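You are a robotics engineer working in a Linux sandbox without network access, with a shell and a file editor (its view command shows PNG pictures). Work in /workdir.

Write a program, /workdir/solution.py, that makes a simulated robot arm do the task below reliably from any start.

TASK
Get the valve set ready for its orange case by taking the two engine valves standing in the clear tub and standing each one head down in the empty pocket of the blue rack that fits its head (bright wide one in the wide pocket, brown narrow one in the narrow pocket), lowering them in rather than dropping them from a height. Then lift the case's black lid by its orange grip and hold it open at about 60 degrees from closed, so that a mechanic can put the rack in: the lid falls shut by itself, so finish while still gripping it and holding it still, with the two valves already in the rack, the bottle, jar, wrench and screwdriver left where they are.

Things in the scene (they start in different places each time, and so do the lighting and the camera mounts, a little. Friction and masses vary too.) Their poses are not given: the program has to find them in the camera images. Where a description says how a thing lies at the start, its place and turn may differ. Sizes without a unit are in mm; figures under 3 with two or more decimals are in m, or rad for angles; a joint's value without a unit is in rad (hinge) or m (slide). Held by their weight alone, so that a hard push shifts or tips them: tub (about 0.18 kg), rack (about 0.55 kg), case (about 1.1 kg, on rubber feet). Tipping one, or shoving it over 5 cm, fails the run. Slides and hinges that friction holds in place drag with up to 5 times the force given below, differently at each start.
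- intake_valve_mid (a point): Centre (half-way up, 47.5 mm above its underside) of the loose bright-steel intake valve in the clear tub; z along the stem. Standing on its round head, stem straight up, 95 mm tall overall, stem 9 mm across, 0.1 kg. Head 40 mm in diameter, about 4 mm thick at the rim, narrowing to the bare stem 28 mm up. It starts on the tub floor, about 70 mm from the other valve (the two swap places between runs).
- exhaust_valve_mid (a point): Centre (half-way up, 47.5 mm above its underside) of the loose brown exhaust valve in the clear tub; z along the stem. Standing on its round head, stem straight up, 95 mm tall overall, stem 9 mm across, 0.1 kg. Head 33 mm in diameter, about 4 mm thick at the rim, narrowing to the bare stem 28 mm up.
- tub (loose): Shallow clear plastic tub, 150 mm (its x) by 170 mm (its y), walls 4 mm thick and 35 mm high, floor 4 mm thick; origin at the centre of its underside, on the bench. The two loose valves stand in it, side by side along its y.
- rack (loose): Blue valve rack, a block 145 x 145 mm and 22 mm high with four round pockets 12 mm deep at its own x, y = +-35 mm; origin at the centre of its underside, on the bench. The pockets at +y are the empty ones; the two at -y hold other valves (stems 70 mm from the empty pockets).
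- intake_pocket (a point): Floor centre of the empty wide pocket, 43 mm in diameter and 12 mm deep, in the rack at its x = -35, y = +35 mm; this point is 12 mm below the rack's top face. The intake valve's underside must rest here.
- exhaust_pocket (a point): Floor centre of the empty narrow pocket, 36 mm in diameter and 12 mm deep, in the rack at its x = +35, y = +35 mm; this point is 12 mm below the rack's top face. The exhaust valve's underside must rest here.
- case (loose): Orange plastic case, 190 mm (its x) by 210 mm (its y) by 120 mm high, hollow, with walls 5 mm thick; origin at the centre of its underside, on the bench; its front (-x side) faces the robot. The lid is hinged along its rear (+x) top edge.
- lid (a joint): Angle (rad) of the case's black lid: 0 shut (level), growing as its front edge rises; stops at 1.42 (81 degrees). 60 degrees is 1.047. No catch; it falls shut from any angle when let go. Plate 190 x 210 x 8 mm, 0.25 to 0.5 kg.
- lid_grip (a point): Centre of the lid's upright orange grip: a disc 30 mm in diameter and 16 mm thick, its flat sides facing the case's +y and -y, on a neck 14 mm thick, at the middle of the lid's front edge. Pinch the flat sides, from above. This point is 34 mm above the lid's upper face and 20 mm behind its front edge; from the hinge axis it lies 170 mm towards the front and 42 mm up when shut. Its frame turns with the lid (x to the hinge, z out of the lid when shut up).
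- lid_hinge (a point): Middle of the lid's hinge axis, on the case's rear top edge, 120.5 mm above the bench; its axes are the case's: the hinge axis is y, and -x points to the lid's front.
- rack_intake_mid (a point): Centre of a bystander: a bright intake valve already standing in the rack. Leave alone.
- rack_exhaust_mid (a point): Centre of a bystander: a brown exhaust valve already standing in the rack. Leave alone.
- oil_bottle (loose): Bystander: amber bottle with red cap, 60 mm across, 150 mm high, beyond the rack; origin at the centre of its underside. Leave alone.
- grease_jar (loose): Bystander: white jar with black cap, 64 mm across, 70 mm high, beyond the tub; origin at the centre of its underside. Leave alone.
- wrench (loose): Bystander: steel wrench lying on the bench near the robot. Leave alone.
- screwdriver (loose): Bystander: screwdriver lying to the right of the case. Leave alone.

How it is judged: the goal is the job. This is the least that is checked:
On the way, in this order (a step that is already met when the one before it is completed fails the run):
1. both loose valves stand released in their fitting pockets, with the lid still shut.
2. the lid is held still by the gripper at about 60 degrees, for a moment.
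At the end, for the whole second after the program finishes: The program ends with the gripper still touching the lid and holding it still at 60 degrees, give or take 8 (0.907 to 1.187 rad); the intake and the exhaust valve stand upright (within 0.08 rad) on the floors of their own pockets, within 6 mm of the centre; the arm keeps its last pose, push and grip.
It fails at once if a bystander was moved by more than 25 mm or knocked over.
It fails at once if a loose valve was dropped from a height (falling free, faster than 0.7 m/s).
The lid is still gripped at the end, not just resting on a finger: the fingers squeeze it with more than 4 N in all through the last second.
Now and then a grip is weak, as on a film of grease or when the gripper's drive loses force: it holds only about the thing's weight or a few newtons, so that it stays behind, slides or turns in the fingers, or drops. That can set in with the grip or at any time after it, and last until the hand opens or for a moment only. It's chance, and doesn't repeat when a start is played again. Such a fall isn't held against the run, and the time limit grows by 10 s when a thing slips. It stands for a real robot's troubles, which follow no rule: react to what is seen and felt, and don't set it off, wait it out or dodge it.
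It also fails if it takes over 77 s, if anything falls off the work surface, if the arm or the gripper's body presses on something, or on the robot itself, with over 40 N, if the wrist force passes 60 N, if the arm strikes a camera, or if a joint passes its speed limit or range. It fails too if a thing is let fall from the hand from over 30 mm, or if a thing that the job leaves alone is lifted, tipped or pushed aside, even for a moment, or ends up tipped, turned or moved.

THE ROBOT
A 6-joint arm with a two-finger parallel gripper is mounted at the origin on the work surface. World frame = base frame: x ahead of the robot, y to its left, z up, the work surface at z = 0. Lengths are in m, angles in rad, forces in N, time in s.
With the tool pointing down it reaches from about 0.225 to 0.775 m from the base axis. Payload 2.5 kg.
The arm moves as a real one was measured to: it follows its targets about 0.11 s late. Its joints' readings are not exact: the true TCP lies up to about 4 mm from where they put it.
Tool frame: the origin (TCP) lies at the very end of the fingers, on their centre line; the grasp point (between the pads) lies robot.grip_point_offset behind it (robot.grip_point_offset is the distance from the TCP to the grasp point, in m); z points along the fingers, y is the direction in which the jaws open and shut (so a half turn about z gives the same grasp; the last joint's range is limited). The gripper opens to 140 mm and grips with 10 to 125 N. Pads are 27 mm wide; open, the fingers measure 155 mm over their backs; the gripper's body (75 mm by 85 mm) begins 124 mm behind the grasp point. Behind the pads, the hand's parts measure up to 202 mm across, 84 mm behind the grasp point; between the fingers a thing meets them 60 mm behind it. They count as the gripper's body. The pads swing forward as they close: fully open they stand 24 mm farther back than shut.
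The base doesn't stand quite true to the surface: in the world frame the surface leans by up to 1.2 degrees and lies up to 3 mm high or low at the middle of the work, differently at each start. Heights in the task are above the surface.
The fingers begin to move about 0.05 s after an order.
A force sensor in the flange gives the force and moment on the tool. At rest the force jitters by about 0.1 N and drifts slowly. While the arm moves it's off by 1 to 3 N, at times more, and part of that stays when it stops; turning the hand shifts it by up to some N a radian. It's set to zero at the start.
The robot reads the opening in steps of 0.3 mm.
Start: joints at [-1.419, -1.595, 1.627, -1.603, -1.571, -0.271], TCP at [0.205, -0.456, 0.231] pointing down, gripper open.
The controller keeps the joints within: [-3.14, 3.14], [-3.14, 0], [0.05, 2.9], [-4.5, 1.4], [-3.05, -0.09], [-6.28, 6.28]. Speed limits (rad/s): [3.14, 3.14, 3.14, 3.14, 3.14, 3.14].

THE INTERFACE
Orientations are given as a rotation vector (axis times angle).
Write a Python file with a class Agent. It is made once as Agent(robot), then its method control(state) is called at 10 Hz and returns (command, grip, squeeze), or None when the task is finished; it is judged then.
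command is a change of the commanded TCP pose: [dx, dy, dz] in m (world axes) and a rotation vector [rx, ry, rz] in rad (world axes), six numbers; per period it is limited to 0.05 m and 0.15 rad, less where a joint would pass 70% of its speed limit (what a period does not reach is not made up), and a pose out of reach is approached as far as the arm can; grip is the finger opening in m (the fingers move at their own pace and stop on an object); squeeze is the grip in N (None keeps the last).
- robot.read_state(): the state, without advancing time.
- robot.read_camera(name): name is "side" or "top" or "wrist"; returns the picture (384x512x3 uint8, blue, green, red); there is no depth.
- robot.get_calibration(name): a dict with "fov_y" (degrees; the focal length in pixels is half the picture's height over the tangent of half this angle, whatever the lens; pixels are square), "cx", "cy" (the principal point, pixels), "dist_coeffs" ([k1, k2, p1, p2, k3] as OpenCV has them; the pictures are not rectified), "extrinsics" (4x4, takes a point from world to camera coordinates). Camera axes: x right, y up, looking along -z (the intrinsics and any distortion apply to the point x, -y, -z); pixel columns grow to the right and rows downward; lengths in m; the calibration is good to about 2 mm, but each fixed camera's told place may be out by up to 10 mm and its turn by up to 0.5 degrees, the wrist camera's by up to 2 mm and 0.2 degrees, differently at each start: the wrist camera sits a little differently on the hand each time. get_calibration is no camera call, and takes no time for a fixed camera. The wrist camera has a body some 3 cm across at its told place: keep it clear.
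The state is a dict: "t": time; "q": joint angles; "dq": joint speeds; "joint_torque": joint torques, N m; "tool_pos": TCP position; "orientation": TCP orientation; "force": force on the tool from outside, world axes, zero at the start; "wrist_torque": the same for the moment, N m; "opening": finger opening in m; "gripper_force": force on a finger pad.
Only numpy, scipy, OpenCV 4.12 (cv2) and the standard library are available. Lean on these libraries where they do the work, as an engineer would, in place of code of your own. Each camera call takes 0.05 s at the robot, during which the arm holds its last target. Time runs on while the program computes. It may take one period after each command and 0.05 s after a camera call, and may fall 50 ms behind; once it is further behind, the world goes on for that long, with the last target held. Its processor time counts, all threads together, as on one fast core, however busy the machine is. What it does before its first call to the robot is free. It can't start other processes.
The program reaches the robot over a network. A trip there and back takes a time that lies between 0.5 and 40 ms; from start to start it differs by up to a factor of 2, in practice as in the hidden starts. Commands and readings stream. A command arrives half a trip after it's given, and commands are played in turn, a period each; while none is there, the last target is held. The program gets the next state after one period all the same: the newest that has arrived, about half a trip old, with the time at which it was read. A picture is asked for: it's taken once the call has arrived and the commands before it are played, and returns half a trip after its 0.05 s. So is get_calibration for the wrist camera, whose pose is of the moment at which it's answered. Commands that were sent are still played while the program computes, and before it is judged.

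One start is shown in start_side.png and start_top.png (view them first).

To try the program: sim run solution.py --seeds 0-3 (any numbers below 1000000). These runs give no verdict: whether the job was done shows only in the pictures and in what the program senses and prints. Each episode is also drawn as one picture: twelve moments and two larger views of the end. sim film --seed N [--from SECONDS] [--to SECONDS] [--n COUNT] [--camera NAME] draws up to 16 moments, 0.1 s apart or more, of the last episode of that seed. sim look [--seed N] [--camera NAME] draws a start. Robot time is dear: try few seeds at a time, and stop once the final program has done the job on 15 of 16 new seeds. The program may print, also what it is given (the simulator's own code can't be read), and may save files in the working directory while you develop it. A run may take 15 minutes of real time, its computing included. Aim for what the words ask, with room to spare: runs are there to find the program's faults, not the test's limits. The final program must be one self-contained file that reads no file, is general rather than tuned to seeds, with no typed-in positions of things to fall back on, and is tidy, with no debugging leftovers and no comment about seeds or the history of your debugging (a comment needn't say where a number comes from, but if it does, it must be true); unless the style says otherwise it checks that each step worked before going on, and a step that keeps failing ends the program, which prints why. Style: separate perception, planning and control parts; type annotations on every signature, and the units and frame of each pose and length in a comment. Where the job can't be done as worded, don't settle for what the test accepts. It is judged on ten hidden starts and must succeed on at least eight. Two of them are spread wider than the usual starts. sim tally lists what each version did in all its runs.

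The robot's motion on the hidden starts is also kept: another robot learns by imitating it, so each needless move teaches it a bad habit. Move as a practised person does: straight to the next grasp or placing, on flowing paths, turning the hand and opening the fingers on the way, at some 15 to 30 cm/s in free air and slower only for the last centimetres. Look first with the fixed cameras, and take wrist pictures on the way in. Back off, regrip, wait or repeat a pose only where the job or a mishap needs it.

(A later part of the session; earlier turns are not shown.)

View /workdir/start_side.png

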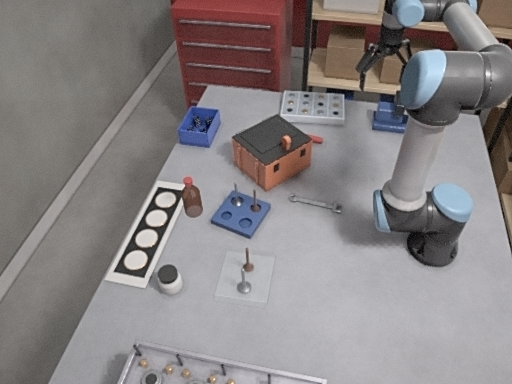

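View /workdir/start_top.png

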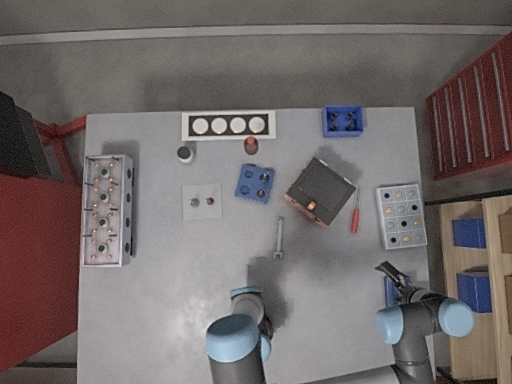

    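layer: str = "brightness"    # name of the View layer in which the edge is a step
    sign: int = 0                # +1: the layer rises outward, -1: it falls, 0: either
    step: float = 0.015          # smallest slope of the layer, per pixel, that counts as an edge
    usable: Array | bool = True  # False for points that are ambiguous from this viewpoint

    def in_picture(self, view: View) -> tuple[Array, Array]:
        """The points' pixels, and the outward normals in the picture."""
        pixels = view.project(self.points)
        return pixels, unit(view.project(self.points + 1e-3 * self.outward) - pixels)


Outline = Callable[[Array, Array], list[Edges]]  # (parameters, camera position in the world) -> edges
NO_SHIFT = np.zeros((1, 3))


def edge_match(view: View, edges: Edges, shifts: Array = NO_SHIFT) -> Array:
    """How well the edges in sight match the picture (0 to 1), for each shift (m, world) of the thing."""
    _, normals = edges.in_picture(view)
    pixels = view.project(edges.points + shifts[:, None])
    slope = view.lookup(view.gradient(edges.layer), pixels)
    across = slope[..., 0] * normals[:, 0] + slope[..., 1] * normals[:, 1]
    along = np.abs(slope[..., 0] * normals[:, 1] - slope[..., 1] * normals[:, 0])
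    across = across * edges.sign if edges.sign else np.abs(across)
    weight = view.lookup(view.visible, pixels) * edges.usable
    match = np.clip((across - along) / (2 * edges.step), 0, 1) * weight
    return match.sum(-1) / np.maximum(weight.sum(-1), 0.45 * len(normals))


def trace_edges(view: View, edges: Edges, span: float) -> tuple[Array, Array, Array, Array]:
    """Look `span` pixels to either side of each edge point for the steepest step.

    Returns the steps' pixels, the normals, which points were in sight, and which had a step.
    """
    pixels, normals = edges.in_picture(view)
    offsets = np.arange(-span - 1, span + 1.01, 0.5)
    lines = pixels[:, None] + offsets[:, None] * normals[:, None]
    slope = np.gradient(view.lookup(getattr(view, edges.layer), lines), 0.5, axis=1)
    slope = slope * edges.sign if edges.sign else np.abs(slope)
    peak = 1 + np.argmax((slope * np.exp(-0.5 * (offsets / (1.5 * span)) ** 2))[:, 1:-1], axis=1)
    before, at, after = (slope[np.arange(len(peak)), peak + k] for k in (-1, 0, 1))
    fraction = np.clip((after - before) / np.maximum(2 * (2 * at - before - after), 1e-6), -1, 1)
    found = pixels + (offsets[peak] + 0.5 * fraction)[:, None] * normals
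    in_sight = (view.lookup(view.visible, lines).min(1) > 0.99) & edges.usable
    return found, normals, in_sight, in_sight & (at > edges.step)


def solve_robustly(slopes: Array, misses: Array, prior: Array, scale: float) -> Array:
    """The change x that makes `slopes @ x + misses` small, ignoring outliers, and `prior + x` small too."""
    matrix, offset = np.vstack([slopes, np.eye(len(prior))]), np.concatenate([misses, prior])
    robust = (np.arange(len(offset)) < len(misses)).astype(float)

    def loss(squares: Array) -> Array:
        slope = 1 / (1 + squares * robust)
        return np.stack([np.where(robust, np.log1p(squares), squares), slope, -robust * slope ** 2])

    return least_squares(lambda x: matrix @ x + offset, np.zeros(len(prior)), jac=lambda x: matrix.copy(),
                         loss=loss, f_scale=scale, max_nfev=12).x


def fit_outline(views: Sequence[View], outline: Outline, guess: Array, spread: Sequence[float],
                spans: Sequence[float]) -> tuple[Array, float]:
    """Fit a thing's parameters so that its outline lies on the pictures' edges.

    `spread` is the standard deviation of the guess, and `spans` the search width (pixels) of
    each round. Returns the parameters and the share of the outline in sight that lies on an edge.
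    """
    def pixels_at(trial: Array) -> Array:
        return np.concatenate([view.project(edges.points) for view in views
                               for edges in outline(trial, view.pose.position)])

    values, share = guess, 0.0
    for span in spans:
        traces = [trace_edges(view, edges, span) for view in views for edges in outline(values, view.pose.position)]
        found, normals, in_sight, seen = (np.concatenate(part) for part in zip(*traces))
        if seen.sum() < 8:
            return guess, 0.0
        now = pixels_at(values)
        misses = np.sum((now - found) * normals, -1)[seen]
        slopes = np.stack([np.sum((pixels_at(values + 1e-4 * nudge) - now) * normals, -1)[seen] * 1e4
                           for nudge in np.diag(spread)], -1)
        change = solve_robustly(slopes, misses, (values - guess) / spread, span / 3)
        values = values + change * spread
        share = float(np.sum(np.abs(slopes @ change + misses) < 1.2) / in_sight.sum())
    return values, share


def circle(count: int) -> Array:
    """Unit vectors evenly spread about z."""
    angles = (np.arange(count) + 0.5) * 2 * np.pi / count
    return np.stack([np.cos(angles), np.sin(angles), np.zeros(count)], -1)


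def rectangle(half: Array, count: int) -> tuple[Array, Array]:
    """`count` points (m) on each side of a rectangle about z, and their outward normals."""
    normals = np.repeat([[1.0, 0, 0], [0, 1, 0], [-1, 0, 0], [0, -1, 0]], count, axis=0)
    along = normals[:, [1, 0, 2]] * np.tile(np.linspace(-0.92, 0.92, count), 4)[:, None]
    return (normals + along) * [half[0], half[1], 0], normals


def shifts_within(radius: float, step: float) -> Array:
    """Level shifts (m) on a square grid within a circle."""
    ticks = np.arange(-round(radius / step), round(radius / step) + 1) * step
    grid = np.stack(np.meshgrid(ticks, ticks, [0.0]), -1).reshape(-1, 3)
    return grid[np.linalg.norm(grid, axis=1) <= radius]


def rack_outline(values: Array, eye: Array) -> list[Edges]:
    """The top face's border and the four pockets' bevelled rims; the parameters are Scene.rack's.

    The border is left out where a blue side face shows below it.
    """
    pose = level_pose(values)
    border, normals = rectangle(np.full(2, RACK_HALF), 20)
    against_bench = np.sum((pose.to_inner(eye) - border) * normals, -1) < 0
    ring = circle(28)
    rims = np.vstack([ring * (kind.pocket_radius + 0.0004) + side * np.array([kind.pocket_x, POCKET_Y, 0])
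                      for kind in (INTAKE, EXHAUST) for side in (1, -1)])
    return [Edges(pose.to_outer(border), normals @ pose.rotation.T, "blueness", -1, 0.03, against_bench),
            Edges(pose.to_outer(rims), np.tile(ring, (4, 1)) @ pose.rotation.T, "brightness", 1)]


def valve_outline(kind: ValveKind, valve: Valve, eye: Array) -> list[Edges]:
    """The head's rim, the stem's flanks and the tip's far edge of a valve (world)."""
    sideways = unit(np.cross(valve.axis, eye - valve.base))
    ring = circle(36) @ np.stack([np.cross(sideways, valve.axis), sideways, valve.axis])
    rim = valve.base + kind.seen_radius * ring + RIM_HEIGHT / 2 * valve.axis
    flanks = np.repeat([sideways, -sideways], 9, axis=0)
    heights = np.tile(np.linspace(0.040, VALVE_LENGTH - 0.004, 9), 2)
    stem = valve.base + np.outer(heights, valve.axis) + STEM_RADIUS * flanks
    away = ring[14:22]
    tip = valve.base + (VALVE_LENGTH - 0.001) * valve.axis + STEM_RADIUS * away
    return [Edges(rim, ring, step=0.015 if kind.brown else 0.008), Edges(stem, flanks), Edges(tip, away + valve.axis)]


def lid_outline(grip: Array, angle: float, eye: Array) -> list[Edges]:
    """The dark lid's silhouette, which its rounded edges make a little smaller than the plate."""
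    pose = lid_pose(grip, angle)
    border, normals = rectangle(LID_HALF - 0.0007, 20)
    border = border + LID_FROM_HINGE
    border[np.sum((pose.to_inner(eye) - border) * normals, -1) > 0] -= (LID_THICKNESS - 0.001) * UP
    return [Edges(pose.to_outer(border), normals @ pose.rotation.T, "brightness", 1)]


def shut_lid_outline(values: Array, eye: Array) -> list[Edges]:
    """The parameters are Scene.grip's."""
    return lid_outline(values, 0.0, eye)


# ---- Fixed cameras: where everything is, to a centimetre or two ------------------------

class BenchMap:
    """The fixed cameras' pictures, resampled on level grids (world) over the arm's reach."""
    CELL = 0.003  # m

    def __init__(self, top: View, side: View) -> None:
        self.top, self.side = top, side
        far = REACH[1] + 0.075
        axes = np.arange(0.1, far, self.CELL), np.arange(-far, far, self.CELL), [0.0]
        self.grid = np.stack(np.meshgrid(*axes, indexing="ij"), -1)[:, :, 0]
        distance = np.linalg.norm(self.grid, axis=-1)
        self.in_reach = (distance > REACH[0]) & (distance < REACH[1])

    def find_rack(self) -> Array:
        """The blue square of the rack's size, turned so that its two valves stand at its -y."""
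        grid = self.grid + RACK_HEIGHT * UP
        blue = (self.top.sample(self.top.warmth, grid) < -0.07).astype(np.uint8)
        blue = cv2.morphologyEx(blue, cv2.MORPH_CLOSE, np.ones((5, 5), np.uint8))
        best, best_share = None, 0.5
        for contour in cv2.findContours(blue, cv2.RETR_EXTERNAL, cv2.CHAIN_APPROX_SIMPLE)[0]:
            (column, row), size, angle = cv2.minAreaRect(contour)
            cell = (round(row), round(column))
            if np.abs(np.array(size) * self.CELL - 2 * RACK_HALF).max() > 0.04 or not self.in_reach[cell]:
                continue
            values, share = fit_outline([self.top], lambda v, eye: rack_outline(v, v[:3] + UP)[:1],
                                        np.append(grid[cell], -np.radians(angle)), (0.02, 0.02, 0.002, 0.2), (4, 2, 2))
            if share > best_share:
                best, best_share = values, share
        if best is None:
            raise TaskError("the rack is not to be seen")
        heads = np.vstack([shifts_within(0.012, 0.004) + [x, -POCKET_Y, -0.005] for x in (-0.035, 0.035)])
        yaws = best[3] + np.arange(-1, 3) * np.pi / 2
        warmth = self.top.sample(self.top.warmth, best[:3] + heads @ turn(yaws).transpose(0, 2, 1)).mean(1)
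        return np.append(best[:3], yaws[np.argmax(warmth)])

    def find_grip(self) -> Array:
        """The orange spot that has a dark lid behind it and orange walls below that."""
        top, side = self.top, self.side
        grid = self.grid + (HINGE_HEIGHT + GRIP_FROM_HINGE[2]) * UP
        orange = cv2.GaussianBlur(top.sample(top.orangeness, grid + GRIP_RADIUS / 2 * UP), (0, 0), 1.5)
        spots = grid[(orange == ndimage.maximum_filter(orange, 7)) & (orange > 0.06) & self.in_reach]
        if len(spots) == 0:
            raise TaskError("the lid's grip is not to be seen")
        yaws = np.radians(np.arange(-90, 90, 3))
        rim, normals = rectangle(LID_HALF, 9)
        rim = rim + LID_FROM_HINGE - GRIP_FROM_HINGE

        def seen(view: View, layer: Array, points: Array) -> Array:
            return view.sample(layer, spots[:, None, None] + points @ turn(yaws).transpose(0, 2, 1))

        contrast = seen(top, top.brightness, rim + 0.009 * normals) - seen(top, top.brightness, rim - 0.009 * normals)
        score = np.clip(contrast, -0.3, 0.3).mean(-1)
        for view in (top, side):
            score -= 2 * np.abs(seen(view, view.warmth, rim - 0.025 * normals)).mean(-1)
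        score += np.clip(seen(side, side.warmth, rim - 0.07 * UP), 0, 0.2).mean(-1)
        spot, yaw = np.unravel_index(np.argmax(score), score.shape)
        values, share = fit_outline([top], shut_lid_outline, np.append(spots[spot], yaws[yaw]),
                                    (0.01, 0.01, 0.002, 0.1), (4, 2, 2))
        if share < 0.3:
            raise TaskError("the case is not to be seen")
        return values

    def find_spot(self, layers: Sequence[Array], height: float, radius: float, clutter_weight: float,
                  allowed: Array) -> tuple[Array, float]:
        """The round spot (m, world) at a height that stands out most in both cameras' layers, and by how much."""
        reach = int((radius + 0.026) / self.CELL)
        distance = np.hypot(*np.mgrid[-reach:reach + 1, -reach:reach + 1]) * self.CELL
        core = (distance < 0.8 * radius).astype(np.float32)
        ring = ((distance > radius + 0.013) & (distance < radius + 0.026)).astype(np.float32)
        grid, scores = self.grid + height * UP, []
        for view, layer in zip((self.top, self.side), layers):
            values = view.sample(layer, grid)
            around = cv2.filter2D(values, -1, ring / ring.sum())
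            clutter = np.sqrt(np.abs(cv2.filter2D(values ** 2, -1, ring / ring.sum()) - around ** 2))
            scores.append(cv2.filter2D(values, -1, core / core.sum()) - np.abs(around) - clutter_weight * clutter)
        score = np.minimum(scores[0], ndimage.maximum_filter(scores[1], 15)) + 0.1 * scores[0]
        cell = np.unravel_index(np.argmax(np.where(allowed, score, -np.inf)), score.shape)
        return grid[cell], float(score[cell])


def survey(top: View, side: View) -> Scene:
    """Find all but the grey valve, which is left to the wrist camera."""
    bench, views = BenchMap(top, side), (top, side)
    rack, grip = bench.find_rack(), bench.find_grip()
    case = lid_pose(grip, 0.0).to_outer(LID_FROM_HINGE)
    free = (level_distance(bench.grid, rack) > 0.10) & (level_distance(bench.grid, case) > 0.15)
    near = free & (level_distance(bench.grid, rack) < 0.5)
    red = [view.warmth - view.orangeness for view in views]
    bottle, _ = bench.find_spot(red, BOTTLE_HEIGHT - 0.005, 0.014, 0.0, near)
    free &= level_distance(bench.grid, bottle) > BOTTLE_RADIUS + 0.025
    valve, contrast = bench.find_spot([view.orangeness for view in views], TUB_FLOOR + 2 * RIM_HEIGHT,
                                      EXHAUST.head_radius, 1.0, free & bench.in_reach)
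    if contrast < 0.01:
        raise TaskError("the exhaust valve is not to be seen")
    dark = [np.clip(0.8 - view.brightness - 3 * np.abs(view.warmth), 0, 1) for view in views]
    from_valve = level_distance(bench.grid, valve)
    jar, _ = bench.find_spot(dark, JAR_HEIGHT, JAR_RADIUS, 0.0, free & (from_valve > 0.07) & (from_valve < 0.5))
    return Scene(rack, grip, {EXHAUST: Valve(valve * LEVEL + TUB_FLOOR * UP, UP)},
                 [(bottle, BOTTLE_RADIUS), (jar, JAR_RADIUS)])


# ---- Wrist camera: to a millimetre or better -------------------------------------------

def measure_rack(view: View, guess: Array, known: bool) -> Array | None:
    """Scene.rack from a wrist picture; `known` says that the guess is from another wrist picture."""
    shifts = shifts_within(0.004, 0.001) if known else shifts_within(0.026, 0.002)
    score = sum(edge_match(view, edges, shifts) for edges in rack_outline(guess, view.pose.position))
    start = guess + np.append(shifts[np.argmax(score)], 0)
    spread = (0.003, 0.003, 0.002, 0.01) if known else (0.005, 0.005, 0.008, 0.04)
    values, share = fit_outline([view], rack_outline, start, spread, (3, 2) if known else (5, 3, 2))
    in_sight = np.mean(view.sample(view.visible, rack_outline(values, view.pose.position)[1].points))
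    return values if share > 0.6 and in_sight > 0.25 else None


def measure_shut_lid(views: Sequence[View], guess: Array) -> Array | None:
    """Scene.grip from wrist pictures."""
    shifts = shifts_within(0.026, 0.002)
    score = sum(edge_match(view, shut_lid_outline(guess, view.pose.position)[0], shifts) for view in views)
    values, share = fit_outline(views, shut_lid_outline, guess + np.append(shifts[np.argmax(score)], 0),
                                (0.008, 0.008, 0.005, 0.03), (8, 4, 2, 2))
    return values if share > 0.55 else None


def measure_lid_angle(view: View, grip: Array) -> float | None:
    angles, shifts = np.radians(np.arange(36.0, 75.0)), shifts_within(0.004, 0.001)
    scores = [edge_match(view, lid_outline(grip, angle, view.pose.position)[0], shifts).max() for angle in angles]
    start = np.append(grip, angles[np.argmax(ndimage.uniform_filter1d(scores, 3))])
    values, share = fit_outline([view], lambda v, eye: lid_outline(v[:4], v[4], eye), start,
                                (0.003, 0.003, 0.002, 0.02, 0.05), (6, 3, 2))
    return float(values[4]) if share > 0.6 else None


def has_colour(view: View, kind: ValveKind, bases: Array) -> Array:
    """Whether the heads at these places (m, world) are of this kind's colour."""
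    heads = bases[:, None] + 0.55 * kind.head_radius * circle(8) + 2 * RIM_HEIGHT * UP
    return (np.median(view.sample(view.warmth, heads), axis=1) > 0.05) == kind.brown


def fit_head(view: View, kind: ValveKind, guess: Valve, depth_spread: float) -> Valve | None:
    """A valve (world) whose head is within some pixels of the guess; its size in the picture tells its z."""
    base, share = fit_outline([view], lambda v, eye: valve_outline(kind, Valve(v, guess.axis), eye)[:1],
                              guess.base, (0.004, 0.004, depth_spread), (3, 2, 2))
    return Valve(base, guess.axis) if share > 0.6 else None


def find_standing_valve(view: View, kind: ValveKind, base: Array, shifts: Array,
                        depth_spread: float = 0.0005) -> Valve | None:
    """An upright valve (world) at one of the given shifts from `base` (m, world)."""
    head, stem, _ = valve_outline(kind, Valve(base, UP), view.pose.position)
    score = edge_match(view, head, shifts)
    likely = np.argsort(score)[-100:]
    score = (0.6 * score[likely] + 0.4 * edge_match(view, stem, shifts[likely])) \
        * has_colour(view, kind, base + shifts[likely])
    if score.max() < 0.35:
        return None
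    return fit_head(view, kind, Valve(base + shifts[likely[np.argmax(score)]], UP), depth_spread)


def valve_match(view: View, kind: ValveKind, valve: Valve, shifts: Array = NO_SHIFT,
                weights: Sequence[float] = (0.45, 0.4, 0.15)) -> Array:
    """How well a valve (world) matches the picture at each shift; the weights are for head, stem and tip."""
    parts = valve_outline(kind, valve, view.pose.position)
    return sum(weight * edge_match(view, part, shifts) for weight, part in zip(weights, parts) if weight)


def find_slip(view: View, tool: Pose, kind: ValveKind, held: Valve) -> Valve | None:
    """The held valve (tool frame) if it has clearly slid or swung between the pads, or else None."""
    weights, pivot = (0.75, 0.0, 0.25), np.array([0.0, 0.0, -0.015])
    as_before = valve_match(view, kind, held.moved(tool), shifts_within(0.001, 0.0005), weights).max()
    if as_before > 0.7:
        return None
    best, best_score = None, max(as_before + 0.2, 0.55)
    for swing in pitch(np.radians(np.arange(-24, 25, 1.5))):
        swung = Valve(pivot + swing @ (held.base - pivot), swing @ held.axis)
        slides = -np.outer(np.arange(-0.004, VALVE_LENGTH - held.base[2], 0.001), swung.axis)
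        score = valve_match(view, kind, swung.moved(tool), slides @ tool.rotation.T, weights)
        if score.max() > best_score:
            best, best_score = Valve(swung.base + slides[np.argmax(score)], swung.axis), score.max()
    return best


def search_valve(view: View, kind: ValveKind, scene: Scene, around: Array) -> Valve | None:
    """A valve (world) that stands, leans or lies within about a hand's width of a point (m, world)."""
    around = around * LEVEL
    shifts = shifts_within(0.13, 0.002)
    for other in scene.other_valves(kind):
        shifts = shifts[level_distance(around + shifts, other) > 0.018]
    shifts[:, 2] = scene.ground(around + shifts)
    guesses = []

    score = valve_match(view, kind, Valve(around, UP), shifts, (1, 0, 0)) * has_colour(view, kind, around + shifts)
    heads = shifts[np.argsort(score)[-40:]]
    leans = [UP] + [unit(UP + np.tan(tilt) * way) for tilt in np.radians(np.arange(3, 31, 3))
                    for way in circle(int(np.degrees(tilt) * 2))]
    for axis in leans:
        guesses.append((axis, heads + kind.head_radius * np.hypot(*axis[:2]) * UP))

    droop = (kind.head_radius - STEM_RADIUS) / VALVE_LENGTH
    lying = shifts[::2] + kind.head_radius * UP
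    for way in circle(60):
        axis = unit(way - droop * UP)
        score = valve_match(view, kind, Valve(around, axis), lying, (0, 1, 0))
        guesses.append((axis, lying[np.argsort(score)[-150:]]))

    best, best_score = None, 0.5
    for axis, places in guesses:
        score = valve_match(view, kind, Valve(around, axis), places) * has_colour(view, kind, around + places)
        if score.max() > best_score:
            best, best_score = Valve(around + places[np.argmax(score)], axis), score.max()
    return best


def triangulate_valve(views: Sequence[View], kind: ValveKind, guess: Valve) -> Valve | None:
    """A valve (world) in any attitude, from pictures taken at different places."""
    values, share = fit_outline(views, lambda v, eye: valve_outline(kind, Valve(v[:3], unit(v[3:])), eye),
                                np.append(guess.base, guess.axis), (0.005, 0.005, 0.008, 0.1, 0.1, 0.1), (6, 4, 2, 2))
    return Valve(values[:3], unit(values[3:])) if share > 0.5 else None


# ======================================================================================
# Planning
# ======================================================================================

PERIOD = 0.1                     # s
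FREE_SPEED = 0.28                # m/s, empty hand
CARRY_SPEED = 0.20               # m/s
APPROACH_SPEED = 0.13            # m/s, straight down onto a thing
LID_SPEED = 0.15                 # m/s, of the grip along its arc
TURN_SPEED = 0.9                 # rad/s
ACCELERATION = 0.6               # m/s^2, mean over a ramp
PINCH_HEIGHT = 0.058             # m from a valve's underside up to the TCP
STEM_CLEARANCE = 0.024           # m between the fingertips and the top of a stem they pass over
CARRY_HEIGHT = TUB_WALL + 0.016  # m from the bench up to a carried valve's underside
PASSING_GAP = 0.018              # m between a carried valve's head and what it passes
CASE_CLEARANCE = 0.030           # m between the fingertips and the top of the lid's grip
LID_HAND_TURN = np.radians(36)   # of the lid's 60 degrees; for the rest the disc pivots between the pads


def progress(distance: float, speed: float, least_time: float = 0.3) -> Array:
    """Share of a move (m) done at its start and after each period: smooth ramps, and `speed` between them."""
    distance = max(distance, 1e-6)
    speed = min(speed, np.sqrt(distance * ACCELERATION))
    ramp = speed / ACCELERATION
    duration = distance / speed + ramp
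    count = int(np.ceil(max(duration, least_time) / PERIOD - 1e-6))
    times = (np.arange(count) + 0.5) / count * duration
    pace = np.sin(np.pi / 2 * np.minimum(np.minimum(times, duration - times) / ramp, 1)) ** 2
    return np.append(0, np.cumsum(pace) / pace.sum())


def straight(shift: Array, speed: float, rotation: Array | None = None, least_time: float = 0.3) -> Array:
    """Steps (a row of six for each period, world) that make a shift (m) and a rotation (vector)."""
    change = np.append(shift, np.zeros(3) if rotation is None else rotation)
    least_time = max(least_time, 2 * np.linalg.norm(change[3:]) / TURN_SPEED)
    return np.outer(np.diff(progress(np.linalg.norm(shift), speed, least_time)), change)


def along(path: Array, speed: float) -> Array:
    """Steps that follow a finely sampled path (m, world) without turning the hand."""
    arc = np.append(0, np.cumsum(np.linalg.norm(np.diff(path, axis=0), axis=1)))
    stations = progress(arc[-1], speed) * arc[-1]
    points = np.stack([np.interp(stations, arc, axis) for axis in path.T], -1)
    return np.pad(np.diff(points, axis=0), ((0, 0), (0, 3)))


def carry_path(scene: Scene, kind: ValveKind, start: Array) -> Array:
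    """The shortest of a family of level curves (m, world) from `start` to the pocket that passes everything."""
    line = (scene.pocket(kind) - start) * LEVEL
    sideways = unit(np.cross(UP, line))
    u = np.linspace(0, 1, 60)[:, None]
    bulges = np.linspace(-0.16, 0.16, 17)
    early, late = (bulge.reshape(-1, 1, 1) for bulge in np.meshgrid(bulges, bulges))
    paths = start + u * line + 3 * u * (1 - u) * ((1 - u) * early + u * late) * sideways
    cost = np.linalg.norm(np.diff(paths, axis=1), axis=-1).sum(1)
    obstacles = [(stem, STEM_RADIUS) for stem in scene.other_valves(kind)]
    obstacles += [(centre, radius + 0.015) for centre, radius in scene.bystanders]  # placed less exactly
    for centre, radius in obstacles:
        gap = level_distance(paths, centre).min(1) - radius - kind.head_radius
        cost += 100 * np.maximum(PASSING_GAP - gap, 0)
    return paths[np.argmin(cost)]


def hand_rotation(yaw: float, lean: float = 0.0) -> Array:
    """The tool pointing down (world), its camera towards `yaw`, its fingertips tipped that way by `lean`."""
    return Rotation.from_euler("ZYX", [yaw, -lean, np.pi]).as_matrix()


def rotation_between(start: Array, end: Array) -> Array:
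    """The smallest rotation (matrix) that takes one direction to another."""
    return Rotation.align_vectors([end], [start])[0].as_matrix()


def lid_pinch(grip: Array, angle: float, grasp_offset: float) -> Pose:
    """The tool's pose (world) when pinching the lid's grip at a lid angle.

    The hand turns with the lid; the farther away the case, the more it leans towards the robot throughout.
    """
    raised = np.linalg.norm(lid_pose(grip, LID_GOAL).to_outer(GRIP_FROM_HINGE)[:2])
    last_lean = np.radians(np.interp(raised, [0.55, 0.80], [-15.0, 22.0]))
    rotation = hand_rotation(grip[3], last_lean + LID_HAND_TURN * (1 - angle / LID_GOAL))
    return Pose(lid_pose(grip, angle).to_outer(GRIP_FROM_HINGE) + grasp_offset * rotation[:, 2], rotation)


def lid_swing(grip: Array, start: float, end: float, grasp_offset: float) -> Array:
    """Steps that swing the pinched lid from one angle to another."""
    shares = progress(abs(end - start) * np.linalg.norm(GRIP_FROM_HINGE), LID_SPEED)
    poses = [lid_pinch(grip, start + share * (end - start), grasp_offset) for share in shares]
    return np.array([np.append(b.position - a.position, Rotation.from_matrix(b.rotation @ a.rotation.T).as_rotvec())
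                     for a, b in zip(poses, poses[1:])])


# ======================================================================================
# Control
# ======================================================================================

Steps = Generator[Command, None, Any]  # a piece of the job: yields one command for each period

PICTURE_AGE = 0.055                         # s by which a picture is older than the state read just after it
VALVE_OPENING, LID_OPENING = 0.036, 0.050   # m
VALVE_SQUEEZE, LID_SQUEEZE = 18.0, 22.0     # N
TOUCH_SPEED, TOUCH_FORCE = 0.015, 2.2       # m/s, N
SEARCH_HEIGHT = 0.21                        # m, world z of the TCP when looking for a lost valve
LID_TOLERANCE = np.radians(3.5)
ATTEMPTS = 4


def tool_pose(state: State) -> Pose:
    """The tool in the world."""
    return Pose(np.array(state["tool_pos"]), Rotation.from_rotvec(state["orientation"]).as_matrix())


class Arm:
    """Plays overlapping moves, whose sum is one flowing path, and takes wrist pictures along it."""

    def __init__(self, robot: Any) -> None:
        self.robot = robot
        self.state: State = robot.read_state()
        self.commanded = tool_pose(self.state)       # world
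        self.steps = np.zeros((0, 6))                # pose changes (world) still to be played
        self.opening = float(self.state["opening"])  # m
        self.squeeze = VALVE_SQUEEZE                 # N
        self.load: str | None = None                 # name of what the fingers should be holding
        self.lens = robot.get_calibration("wrist")
        self.camera_in_tool = self.commanded.inverse() @ camera_pose(self.lens)

    @property
    def goal(self) -> Pose:
        """The tool's pose (world) once all steps are played."""
        total = self.steps.sum(0)
        return Pose(self.commanded.position + total[:3],
                    Rotation.from_rotvec(total[3:]).as_matrix() @ self.commanded.rotation)

    @property
    def grip_is_weak(self) -> bool:
        return self.state["gripper_force"] < 0.4 * self.squeeze

    def add(self, steps: Array, delay: int = 0) -> int:
        """Lay a move over the others, `delay` periods from now. Returns the periods until its end."""
        delay = max(delay, 0)
        end = delay + len(steps)
        self.steps = np.pad(self.steps, ((0, max(end - len(self.steps), 0)), (0, 0)))
        self.steps[delay:end] += steps
        return end

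    def move_over(self, point: Array, speed: float, rotation: Array | None = None, delay: int = 0,
                  least_time: float = 0.3) -> int:
        """Add a level move that takes the TCP over a point (m, world), turning to `rotation` on the way."""
        goal = self.goal
        turning = None if rotation is None else Rotation.from_matrix(rotation @ goal.rotation.T).as_rotvec()
        return self.add(straight((point - goal.position) * LEVEL, speed, turning, least_time), delay)

    def move_to_height(self, height: float, speed: float, delay: int = 0) -> int:
        """Add a vertical move that takes the TCP to a world z (m)."""
        return self.add(straight((height - self.goal.position[2]) * UP, speed), delay)

    def brake(self) -> None:
        """Drop the planned moves and come to rest within two periods."""
        if len(self.steps):
            self.steps = self.steps[:1] * [[0.4], [0.1]]

    def play(self, periods: int | None = None) -> Steps:
        """Play so many periods, or all that is planned, and watch that the load is still there."""
        for _ in range(len(self.steps) if periods is None else periods):
            if self.load and self.state["opening"] < STEM_RADIUS:
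                name, self.load = self.load, None
                raise Mishap(f"the {name} slipped out of the fingers")
            step = self.steps[0] if len(self.steps) else np.zeros(6)
            self.steps = self.steps[1:]
            self.commanded = Pose(self.commanded.position + step[:3],
                                  Rotation.from_rotvec(step[3:]).as_matrix() @ self.commanded.rotation)
            yield step, self.opening, self.squeeze

    def grasp(self, name: str, width: float, squeeze: float) -> Steps:
        """Close the fingers, and check that they stop on something of that width (m)."""
        self.opening, self.squeeze = 0.0, squeeze
        yield from self.play(2)
        for _ in range(12):
            last = self.state["opening"]
            yield from self.play(1)
            if abs(self.state["opening"] - last) < 0.0008:
                break
        if abs(self.state["opening"] - width) > 0.004:
            raise Mishap(f"the fingers missed the {name}")
        self.load = name

    def release(self, opening: float) -> Steps:
        self.load, self.opening = None, opening
        yield from self.play(2)

    def lower_until_touch(self, lowest: float) -> Steps:
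        """Creep down, no lower than a world z (m), and ease off at the first touch. Returns whether there was one."""
        forces = [self.state["force"][2]]
        while self.commanded.position[2] > lowest:
            sink = self.steps[0, 2] if len(self.steps) else 0.0
            self.add(np.array([[0, 0, min(-TOUCH_SPEED * PERIOD - sink, 0), 0, 0, 0]]))
            yield from self.play(1)
            push = self.state["force"][2] - np.median(forces)
            if push > (TOUCH_FORCE if len(forces) > 2 else 2 * TOUCH_FORCE):
                self.steps = np.array([[0, 0, self.state["tool_pos"][2] - self.commanded.position[2], 0, 0, 0]])
                return True
            forces.append(self.state["force"][2])
        return False

    def look(self) -> tuple[View, Pose]:
        """A wrist picture, and the tool's pose (world) at the moment it was taken."""
        before = self.state
        image = self.robot.read_camera("wrist")
        after = self.state = self.robot.read_state()
        share = float(np.clip(1 - PICTURE_AGE / max(after["t"] - before["t"], 1e-3), 0, 1))
        turning = Slerp([0, 1], Rotation.from_rotvec([before["orientation"], after["orientation"]]))
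        tool = Pose((1 - share) * before["tool_pos"] + share * after["tool_pos"], turning(share).as_matrix())
        view = View(image, self.lens, tool @ self.camera_in_tool)
        hide_fingers(view, tool, after["opening"])
        return view, tool

    def fixed_view(self, name: str) -> View:
        calibration = self.robot.get_calibration(name)
        return View(self.robot.read_camera(name), calibration, camera_pose(calibration))


class ValveJob:
    """Takes the valves from the tub to their pockets."""

    def __init__(self, arm: Arm, scene: Scene) -> None:
        self.arm, self.scene = arm, scene
        middle = scene.valves[EXHAUST].base + scene.rack[:3]
        self.upright = hand_rotation(np.arctan2(middle[1], middle[0]) / 2)  # world, for the whole job
        self.rack_known = False  # whether the wrist camera has measured the rack
        self.tub_known = False   # whether a touch has confirmed the height of the tub's floor

    def run(self, leave_height: float) -> Steps:
        """Rack both valves, and start rising to `leave_height` (m, world z of the TCP)."""
        yield from self.travel_to_tub()
        yield from self.rack_valve(EXHAUST, self.passing_height())
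        yield from self.rack_valve(INTAKE, leave_height)

    def passing_height(self) -> float:
        """World z (m) at which the empty fingers clear all the stems."""
        bases = [self.scene.rack[2] - POCKET_DEPTH] + [valve.base[2] for valve in self.scene.valves.values()]
        return max(bases) + VALVE_LENGTH + STEM_CLEARANCE

    def rack_valve(self, kind: ValveKind, leave_height: float) -> Steps:
        arm, scene = self.arm, self.scene
        for attempt in range(ATTEMPTS):
            try:
                if attempt:
                    yield from self.find_again(kind, scene.valves[kind].base)
                    if self.is_seated(kind, scene.valves[kind]):
                        return
                held = yield from self.pick(kind)
                held = yield from self.carry(kind, held)
                yield from self.insert(kind, held)
                yield from self.leave_seated(kind, leave_height)
                return
            except Mishap as mishap:
                print(f"{arm.state['t']:.1f} s: {mishap}")
                arm.brake()
        raise TaskError(f"the {kind.name} is not in its pocket after {ATTEMPTS} attempts")

    def travel_to_tub(self) -> Steps:
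        """From the start to above the exhaust valve, finding both valves on the way."""
        arm, scene = self.arm, self.scene
        base = scene.valves[EXHAUST].base
        arm.opening = VALVE_OPENING
        end = arm.move_over(base, FREE_SPEED, self.upright)
        sink = straight((self.passing_height() + 0.005 - arm.goal.position[2]) * UP, APPROACH_SPEED)
        arm.add(sink, end + 1 - len(sink))
        yield from arm.play(end - 7)
        view, _ = arm.look()
        yield from arm.play(1)
        exhaust = find_standing_valve(view, EXHAUST, base, shifts_within(0.035, 0.0015))
        if exhaust is not None:
            scene.valves[EXHAUST], base = exhaust, exhaust.base
            arm.move_over(base, FREE_SPEED, least_time=0.6)
        yield from arm.play(1)
        ring = shifts_within(VALVE_SPACING + 0.03, 0.002)
        intake = find_standing_valve(view, INTAKE, base, ring[np.linalg.norm(ring, axis=1) > 0.04])
        if intake is not None:
            scene.valves[INTAKE] = intake
        yield from arm.play(1)
        self.update_rack(view)
        yield from arm.play(3)
        for kind, found in ((EXHAUST, exhaust), (INTAKE, intake)):
            if found is None:
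                yield from self.find_again(kind, scene.valves[EXHAUST].base)

    def update_rack(self, view: View) -> bool:
        rack = measure_rack(view, self.scene.rack, self.rack_known)
        if rack is not None:
            self.scene.rack, self.rack_known = rack, True
        return rack is not None

    def pick(self, kind: ValveKind) -> Steps:
        """Pinch a valve by its stem. Returns the valve in the tool frame."""
        arm, scene = self.arm, self.scene
        valve = scene.valves[kind]
        pinch = valve.base + PINCH_HEIGHT * valve.axis
        rotation = rotation_between(UP, valve.axis) @ self.upright
        if level_distance(pinch, arm.goal.position) > 0.002 or valve.tilt > 0:
            end = arm.move_over(pinch, FREE_SPEED, rotation, len(arm.steps) - 2)
            arm.move_to_height(self.passing_height(), APPROACH_SPEED, end - 8)
            yield from arm.play(end - 1)
        arm.move_to_height(pinch[2], APPROACH_SPEED)
        yield from arm.play(2)
        if valve.tilt == 0:
            view, _ = arm.look()
            sized = kind.brown and not self.tub_known  # only the brown head is distinct enough for its size to tell z
            valve = find_standing_valve(view, kind, valve.base, shifts_within(0.010, 0.001), 0.015 if sized else 0.0005)
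            if valve is None:
                raise Mishap(f"the {kind.name} is not where it was")
            scene.valves[kind] = valve
            arm.add(straight(valve.base + PINCH_HEIGHT * UP - arm.goal.position, APPROACH_SPEED))
        yield from arm.play()
        yield from arm.grasp(kind.name, 2 * STEM_RADIUS, VALVE_SQUEEZE)
        return valve.moved(arm.commanded.inverse())

    def carry(self, kind: ValveKind, held: Valve) -> Steps:
        """Lift the valve and take it to just above its pocket. Returns the valve in the tool frame."""
        arm, scene = self.arm, self.scene
        picked_at, start = arm.commanded, scene.valves[kind].base
        rise = max(scene.tub_floor - TUB_FLOOR + CARRY_HEIGHT - start[2], 0.025)
        lifted = arm.add(straight(rise * UP, 0.15))
        yield from arm.play(lifted - 2)
        view, tool = arm.look()
        if arm.grip_is_weak or find_slip(view, tool, kind, self.refine(view, tool, kind, held)) is not None:
            arm.brake()
            arm.move_to_height(picked_at.position[2] + 0.002, 0.08)
            yield from arm.play()
            raise Mishap(f"the grip on the {kind.name} is weak")
        held = self.refine(view, tool, kind, held)

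        end = arm.add(along(carry_path(scene, kind, start), CARRY_SPEED))
        yield from self.play_carrying(kind, held, end - 6)
        view, tool = arm.look()
        yield from self.play_carrying(kind, held, 1)
        held = self.refine(view, tool, kind, find_slip(view, tool, kind, held) or held)
        self.aim(view, tool, kind, held, 0.3)
        yield from self.play_carrying(kind, held, 2)
        gap = 0.005 if self.rack_known else 0.018  # m above the rack
        arm.add(straight((scene.rack[2] + gap - held.moved(arm.goal).base[2]) * UP, 0.05))
        yield from self.play_carrying(kind, held, max(len(arm.steps) - 3, 4))

        for _ in range(ATTEMPTS):
            view, tool = arm.look()
            slipped = find_slip(view, tool, kind, held)
            if slipped is not None:
                print(f"{arm.state['t']:.1f} s: the {kind.name} has shifted between the pads")
                held = slipped
                arm.brake()
                arm.add(straight((scene.rack[2] + 0.012 - held.moved(arm.goal).base[2]) * UP, 0.1))
            if self.aim(view, tool, kind, held, 0.2) < 0.003 and slipped is None:
                yield from self.play_carrying(kind, held, max(len(arm.steps) - 1, 2))
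                return held
            yield from self.play_carrying(kind, held, len(arm.steps) + 1)
        raise TaskError("the rack can't be made out from above")

    def refine(self, view: View, tool: Pose, kind: ValveKind, held: Valve) -> Valve:
        """The held valve (tool frame), corrected by up to 2 mm across the fingers to match its head in the picture."""
        seen = fit_head(view, kind, held.moved(tool), 0.003 if kind.brown and not self.tub_known else 0.0005)
        if seen is None or abs(tool.to_inner(seen.base)[0] - held.base[0]) > 0.002:
            return held
        return seen.moved(tool.inverse())

    def play_carrying(self, kind: ValveKind, held: Valve, periods: int) -> Steps:
        """Play on, keeping track of where the valve would land if it slipped out."""
        for _ in range(periods):
            yield from self.arm.play(1)
            self.scene.valves[kind] = held.moved(tool_pose(self.arm.state))

    def aim(self, view: View, tool: Pose, kind: ValveKind, held: Valve, least_time: float) -> float:
        """Bend the move so that the valve ends upright over its pocket. Returns the doubt (m) left about that."""
        arm = self.arm
        rim = held.base + (kind.head_radius + 0.001) * circle(24) + RIM_HEIGHT / 2 * held.axis
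        view.hide(tool.to_outer(rim))
        seen = self.update_rack(view)
        goal, rotation = arm.goal, None
        valve = held.moved(goal)
        if valve.tilt > 0.05:
            rotation = rotation_between(valve.axis, UP) @ goal.rotation
            valve = held.moved(Pose(goal.position, rotation))
        error = self.scene.pocket(kind) - valve.base
        arm.move_over(goal.position + error, CARRY_SPEED, rotation, least_time=least_time)
        return float(np.linalg.norm(error[:2])) if seen else np.inf

    def insert(self, kind: ValveKind, held: Valve) -> Steps:
        """Lower the valve to its pocket's floor; if it lands on the rim, lift it a little and aim again."""
        arm, scene = self.arm, self.scene
        for nudge in [np.zeros(3), *(0.0015 * circle(4)[[0, 2, 1, 3]]), None]:
            above_base = arm.goal.position[2] - held.moved(arm.goal).base[2]
            touched = yield from arm.lower_until_touch(scene.rack[2] - POCKET_DEPTH - 0.005 + above_base)
            depth = scene.rack[2] + above_base - arm.goal.position[2]
            if depth > 0.6 * POCKET_DEPTH:
                if touched and not self.tub_known:
                    self.learn_tub_floor(kind, depth - POCKET_DEPTH)
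                return
            if nudge is None:
                return
            print(f"{arm.state['t']:.1f} s: the {kind.name} landed on the pocket's rim")
            camera = arm.camera_in_tool.position
            held = Valve(camera + (held.base - camera) * (1 - depth / (held.base[2] - camera[2])), held.axis)
            arm.add(straight(0.005 * UP, 0.05))
            yield from self.play_carrying(kind, held, len(arm.steps) + 1)
            view, tool = arm.look()
            held = find_slip(view, tool, kind, held) or held
            self.aim(view, tool, kind, held, 0.2)
            arm.add(straight(nudge, 0.05, least_time=0.2))
            yield from self.play_carrying(kind, held, len(arm.steps))

    def learn_tub_floor(self, kind: ValveKind, error: float) -> None:
        """Correct the tub floor's height by how much deeper (m) than expected the first valve touched down."""
        self.tub_known = True

    def leave_seated(self, kind: ValveKind, height: float) -> Steps:
        """Let go and start rising to `height` (m, world z), checking on the way that the valve stands in its pocket."""
        arm, scene = self.arm, self.scene
        yield from arm.release(VALVE_OPENING)
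        seated = scene.valves[kind] = Valve(scene.pocket(kind) - POCKET_DEPTH * UP, UP)
        arm.move_to_height(height, FREE_SPEED)
        yield from arm.play(2)
        view, _ = arm.look()
        yield from arm.play(1)
        score = valve_match(view, kind, seated, shifts_within(0.003, 0.0005), (0.3, 0.4, 0.3)).max()
        print("seated", score)
        if score < 0.0:
            raise Mishap(f"the {kind.name} does not look seated")

    def is_seated(self, kind: ValveKind, valve: Valve) -> bool:
        mouth = self.scene.pocket(kind)
        return valve.tilt < 0.06 and level_distance(valve.base, mouth) < 0.004 and valve.base[2] < mouth[2] - 0.006

    def find_again(self, kind: ValveKind, around: Array) -> Steps:
        """Open the hand, rise, and find a valve near a point (m, world) from two viewpoints."""
        arm, scene = self.arm, self.scene
        yield from arm.release(VALVE_OPENING)
        risen = arm.move_to_height(SEARCH_HEIGHT, FREE_SPEED)
        ahead, left = self.upright[:, 0], -self.upright[:, 1]
        for spot in (around, around + 0.1 * left, around - 0.1 * left, around - 0.1 * ahead):
            arm.move_over(spot - 0.05 * ahead, FREE_SPEED, self.upright, risen - 3)
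            yield from arm.play(len(arm.steps) + 1)
            risen = 0
            first, _ = arm.look()
            valve = search_valve(first, kind, scene, spot)
            if valve is None:
                continue
            arm.move_over(valve.base + 0.05 * left, FREE_SPEED)
            yield from arm.play(len(arm.steps) + 1)
            valve = triangulate_valve([first, arm.look()[0]], kind, valve)
            print("found", valve)
            if valve is not None:
                if valve.tilt > 0.7:
                    raise TaskError(f"the {kind.name} has fallen over")
                scene.valves[kind] = valve if valve.tilt > 0.06 else Valve(valve.base, UP)
                return
        raise TaskError(f"the {kind.name} is not to be found")


class LidJob:
    """Lifts the lid by its grip and holds it."""

    def __init__(self, arm: Arm, scene: Scene, grasp_offset: float) -> None:
        self.arm, self.scene = arm, scene
        self.grasp_offset = grasp_offset  # m from the TCP back to the grasp point

    @property
    def passing_height(self) -> float:
        """World z (m) at which the fingertips clear the shut lid's grip."""
        return self.scene.grip[2] + GRIP_RADIUS + CASE_CLEARANCE

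    def run(self) -> Steps:
        arm = self.arm
        for _ in range(ATTEMPTS):
            try:
                yield from self.pinch()
                yield from self.lift_and_hold()
                return
            except Mishap as mishap:
                print(f"{arm.state['t']:.1f} s: {mishap}")
                arm.brake()
                yield from arm.release(LID_OPENING)
        raise TaskError(f"the lid is not held open after {ATTEMPTS} attempts")

    def pinch(self) -> Steps:
        arm, scene = self.arm, self.scene
        if arm.goal.position[2] < self.passing_height - 0.005:
            arm.move_to_height(self.passing_height, FREE_SPEED)
        pinch = lid_pinch(scene.grip, 0.0, self.grasp_offset)
        end = arm.move_over(pinch.position, FREE_SPEED, pinch.rotation, len(arm.steps) - 4)
        arm.move_to_height(self.passing_height, APPROACH_SPEED, end - 8)
        yield from arm.play(end - 6)
        arm.opening = LID_OPENING
        views = []
        for periods in (3, 0):
            views.append(arm.look()[0])
            yield from arm.play(1)
            grip = measure_shut_lid(views, scene.grip)
            print("grip", grip)
            if grip is not None:
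                scene.grip = grip
                pinch = lid_pinch(grip, 0.0, self.grasp_offset)
                arm.move_over(pinch.position, FREE_SPEED, least_time=0.4)
            yield from arm.play(periods)
        if grip is None:
            raise Mishap("the shut lid is not to be seen")
        arm.move_to_height(pinch.position[2], APPROACH_SPEED)
        arm.move_over(pinch.position, FREE_SPEED, pinch.rotation, 1)
        yield from arm.play()
        yield from arm.grasp("lid", GRIP_THICKNESS, LID_SQUEEZE)

    def lift_and_hold(self) -> Steps:
        """Swing the lid up, and end once it has been seen at its goal and felt firmly held for a second."""
        arm, grip = self.arm, self.scene.grip
        hand_angle, goal = 0.0, LID_GOAL + np.radians(1.0)  # the disc creeps back a little as it pivots
        for _ in range(3):
            arm.add(lid_swing(grip, hand_angle, goal, self.grasp_offset))
            hand_angle = goal
            yield from arm.play(len(arm.steps) + 8)
            angle = measure_lid_angle(arm.look()[0], grip)
            print("angle", None if angle is None else np.degrees(angle))
            yield from arm.play(2)
            lag = 0.0 if angle is None else hand_angle - angle
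            if angle is None or arm.grip_is_weak or lag > np.radians(7):
                break
            if abs(angle - LID_GOAL) < LID_TOLERANCE:
                return
            goal = LID_GOAL + lag
        arm.add(lid_swing(grip, hand_angle, max(lag, 0.0), self.grasp_offset))
        yield from arm.play()
        raise Mishap("the lid is not held firmly at its angle")


class Agent:
    """Runs the job, one command for each call."""

    def __init__(self, robot: Any) -> None:
        self.arm = Arm(robot)
        self.job = self.run(float(robot.grip_point_offset))

    def run(self, grasp_offset: float) -> Steps:
        arm = self.arm
        scene = survey(arm.fixed_view("top"), arm.fixed_view("side"))
        lid = LidJob(arm, scene, grasp_offset)
        yield from ValveJob(arm, scene).run(lid.passing_height)
        yield from lid.run()

    def control(self, state: State) -> Command | None:
        self.arm.state = state
        try:
            return next(self.job, None)
        except TaskError as error:
            print(f"Stopped: {error}")
            return None
E
python3 - <<'E'
s=open('/workdir/solution.py').read()
a=s.index("    def learn_tub_floor"); b=s.index("    def leave_seated")
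s=s[:a]+'''    def set_tub_floor(self, height: float) -> None:
        """Put the tub's floor, and the intake valve as long as it stands there, at a world z (m)."""
        scene = self.scene
        intake = scene.valves[INTAKE]
        if abs(intake.base[2] - scene.tub_floor) < 0.008:
            scene.valves[INTAKE] = Valve(intake.base * LEVEL + height * UP, intake.axis)
        scene.tub_floor = height

'''+s[b:]
s=s.replace('''                if touched and not self.tub_known:
                    self.learn_tub_floor(kind, depth - POCKET_DEPTH)
''','''                print("depth", touched, depth)
                if touched and self.tub_untried:
                    self.set_tub_floor(scene.tub_floor + float(np.clip(depth - POCKET_DEPTH, -0.002, 0.002)))
''')
s=s.replace("self.tub_known = False   # whether a touch has confirmed the height of the tub's floor","self.tub_untried = True  # during the first attempt, which also measures the height of the tub's floor")
s=s.replace("sized = kind.brown and not self.tub_known  # only the brown head is distinct enough for its size to tell z\n            valve = find_standing_valve(view, kind, valve.base, shifts_within(0.010, 0.001), 0.015 if sized else 0.0005)","depth_spread = 0.015 if self.tub_untried else 0.0005  # the brown head's size tells its z well\n            valve = find_standing_valve(view, kind, valve.base, shifts_within(0.010, 0.001), depth_spread)")
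s=s.replace("0.003 if kind.brown and not self.tub_known else","0.003 if self.tub_untried else")
s=s.replace('''            scene.valves[kind] = valve
            arm.add(straight(valve''','''            scene.valves[kind] = valve
            if self.tub_untried:
                self.set_tub_floor(valve.base[2])
            arm.add(straight(valve''')
s=s.replace('''                arm.brake()
        raise TaskError(f"the {kind.name} is not in''','''                arm.brake()
            finally:
                self.tub_untried = False
        raise TaskError(f"the {kind.name} is not in''')
open('/workdir/solution.py','w').write(s)
E
cat > t4.py <<'E'
from solution import *
import pickle,glob,time
np.set_printoptions(precision=3,suppress=True)
ims=[]
S=[{n:(d[n],d[n+'_cal']) for n in ('top','side')} for d in (pickle.load(open(f,'rb')) for f in sorted(glob.glob('data/start*.pkl')))]
import sys
if len(sys.argv)>1: S=[{n:(im,c) for n,im,c in pickle.load(open(f,'rb'))['fixed'][:2]} for f in sorted(glob.glob('data/run*.pkl'))[-int(sys.argv[1]):]]
for d in S:
    t=time.time();V=[View(*d[n],camera_pose(d[n][1])) for n in ('top','side')]
    try: sc=survey(*V)
    except TaskError as e: print(e);continue
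    print(sc.rack,sc.grip,round(time.time()-t,2))
    im=V[0].image.copy()
    for p,c in [(sc.pocket(INTAKE),(0,255,255)),(sc.grip[:3],(0,255,0)),(lid_pose(sc.grip,0).position,(0,255,0)),(sc.valves[EXHAUST].base,(255,0,255)),(sc.bystanders[0][0],(255,255,0)),(sc.bystanders[1][0],(0,0,255))]:
        cv2.circle(im,tuple(np.round(V[0].project(p)).astype(int)),6,c,1)
    ims.append(cv2.resize(im[90:290,110:400],None,fx=1.6,fy=1.6))
while len(ims)%4: ims.append(ims[0]*0)
cv2.imwrite('pics/t.png',np.vstack([np.hstack(ims[i:i+4]) for i in range(0,len(ims),4)]))
E
python3 t4.py
```

View /workdir/pics/t.png

```text
[0.597 0.004 0.023 0.211] [ 0.422 -0.236  0.163  0.001] 0.45
[ 0.537  0.018  0.022 -0.22 ] [ 0.487 -0.274  0.162 -0.219] 0.42
[0.552 0.179 0.023 0.281] [ 0.541 -0.129  0.162 -0.006] 0.4
[ 0.46   0.     0.022 -0.131] [ 0.443 -0.231  0.162 -0.735] 0.39
[0.444 0.096 0.022 0.272] [ 0.471 -0.143  0.163 -0.228] 0.41
[ 0.58   0.031  0.022 -0.073] [ 0.485 -0.222  0.161 -0.09 ] 0.37
[ 0.477 -0.017  0.022  0.303] [ 0.443 -0.245  0.162 -0.209] 0.37
[ 0.653  0.118  0.022 -0.265] [ 0.519 -0.279  0.163 -0.212] 0.41
[ 0.468  0.061  0.022 -0.147] [ 0.402 -0.227  0.162  0.013] 0.44
[ 0.633  0.112  0.022 -0.118] [ 0.469 -0.32   0.163 -0.24 ] 0.41
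[0.443 0.101 0.022 0.106] [ 0.414 -0.204  0.162  0.357] 0.38
[ 0.623  0.172  0.023 -0.223] [ 0.501 -0.204  0.162  0.042] 0.38
```

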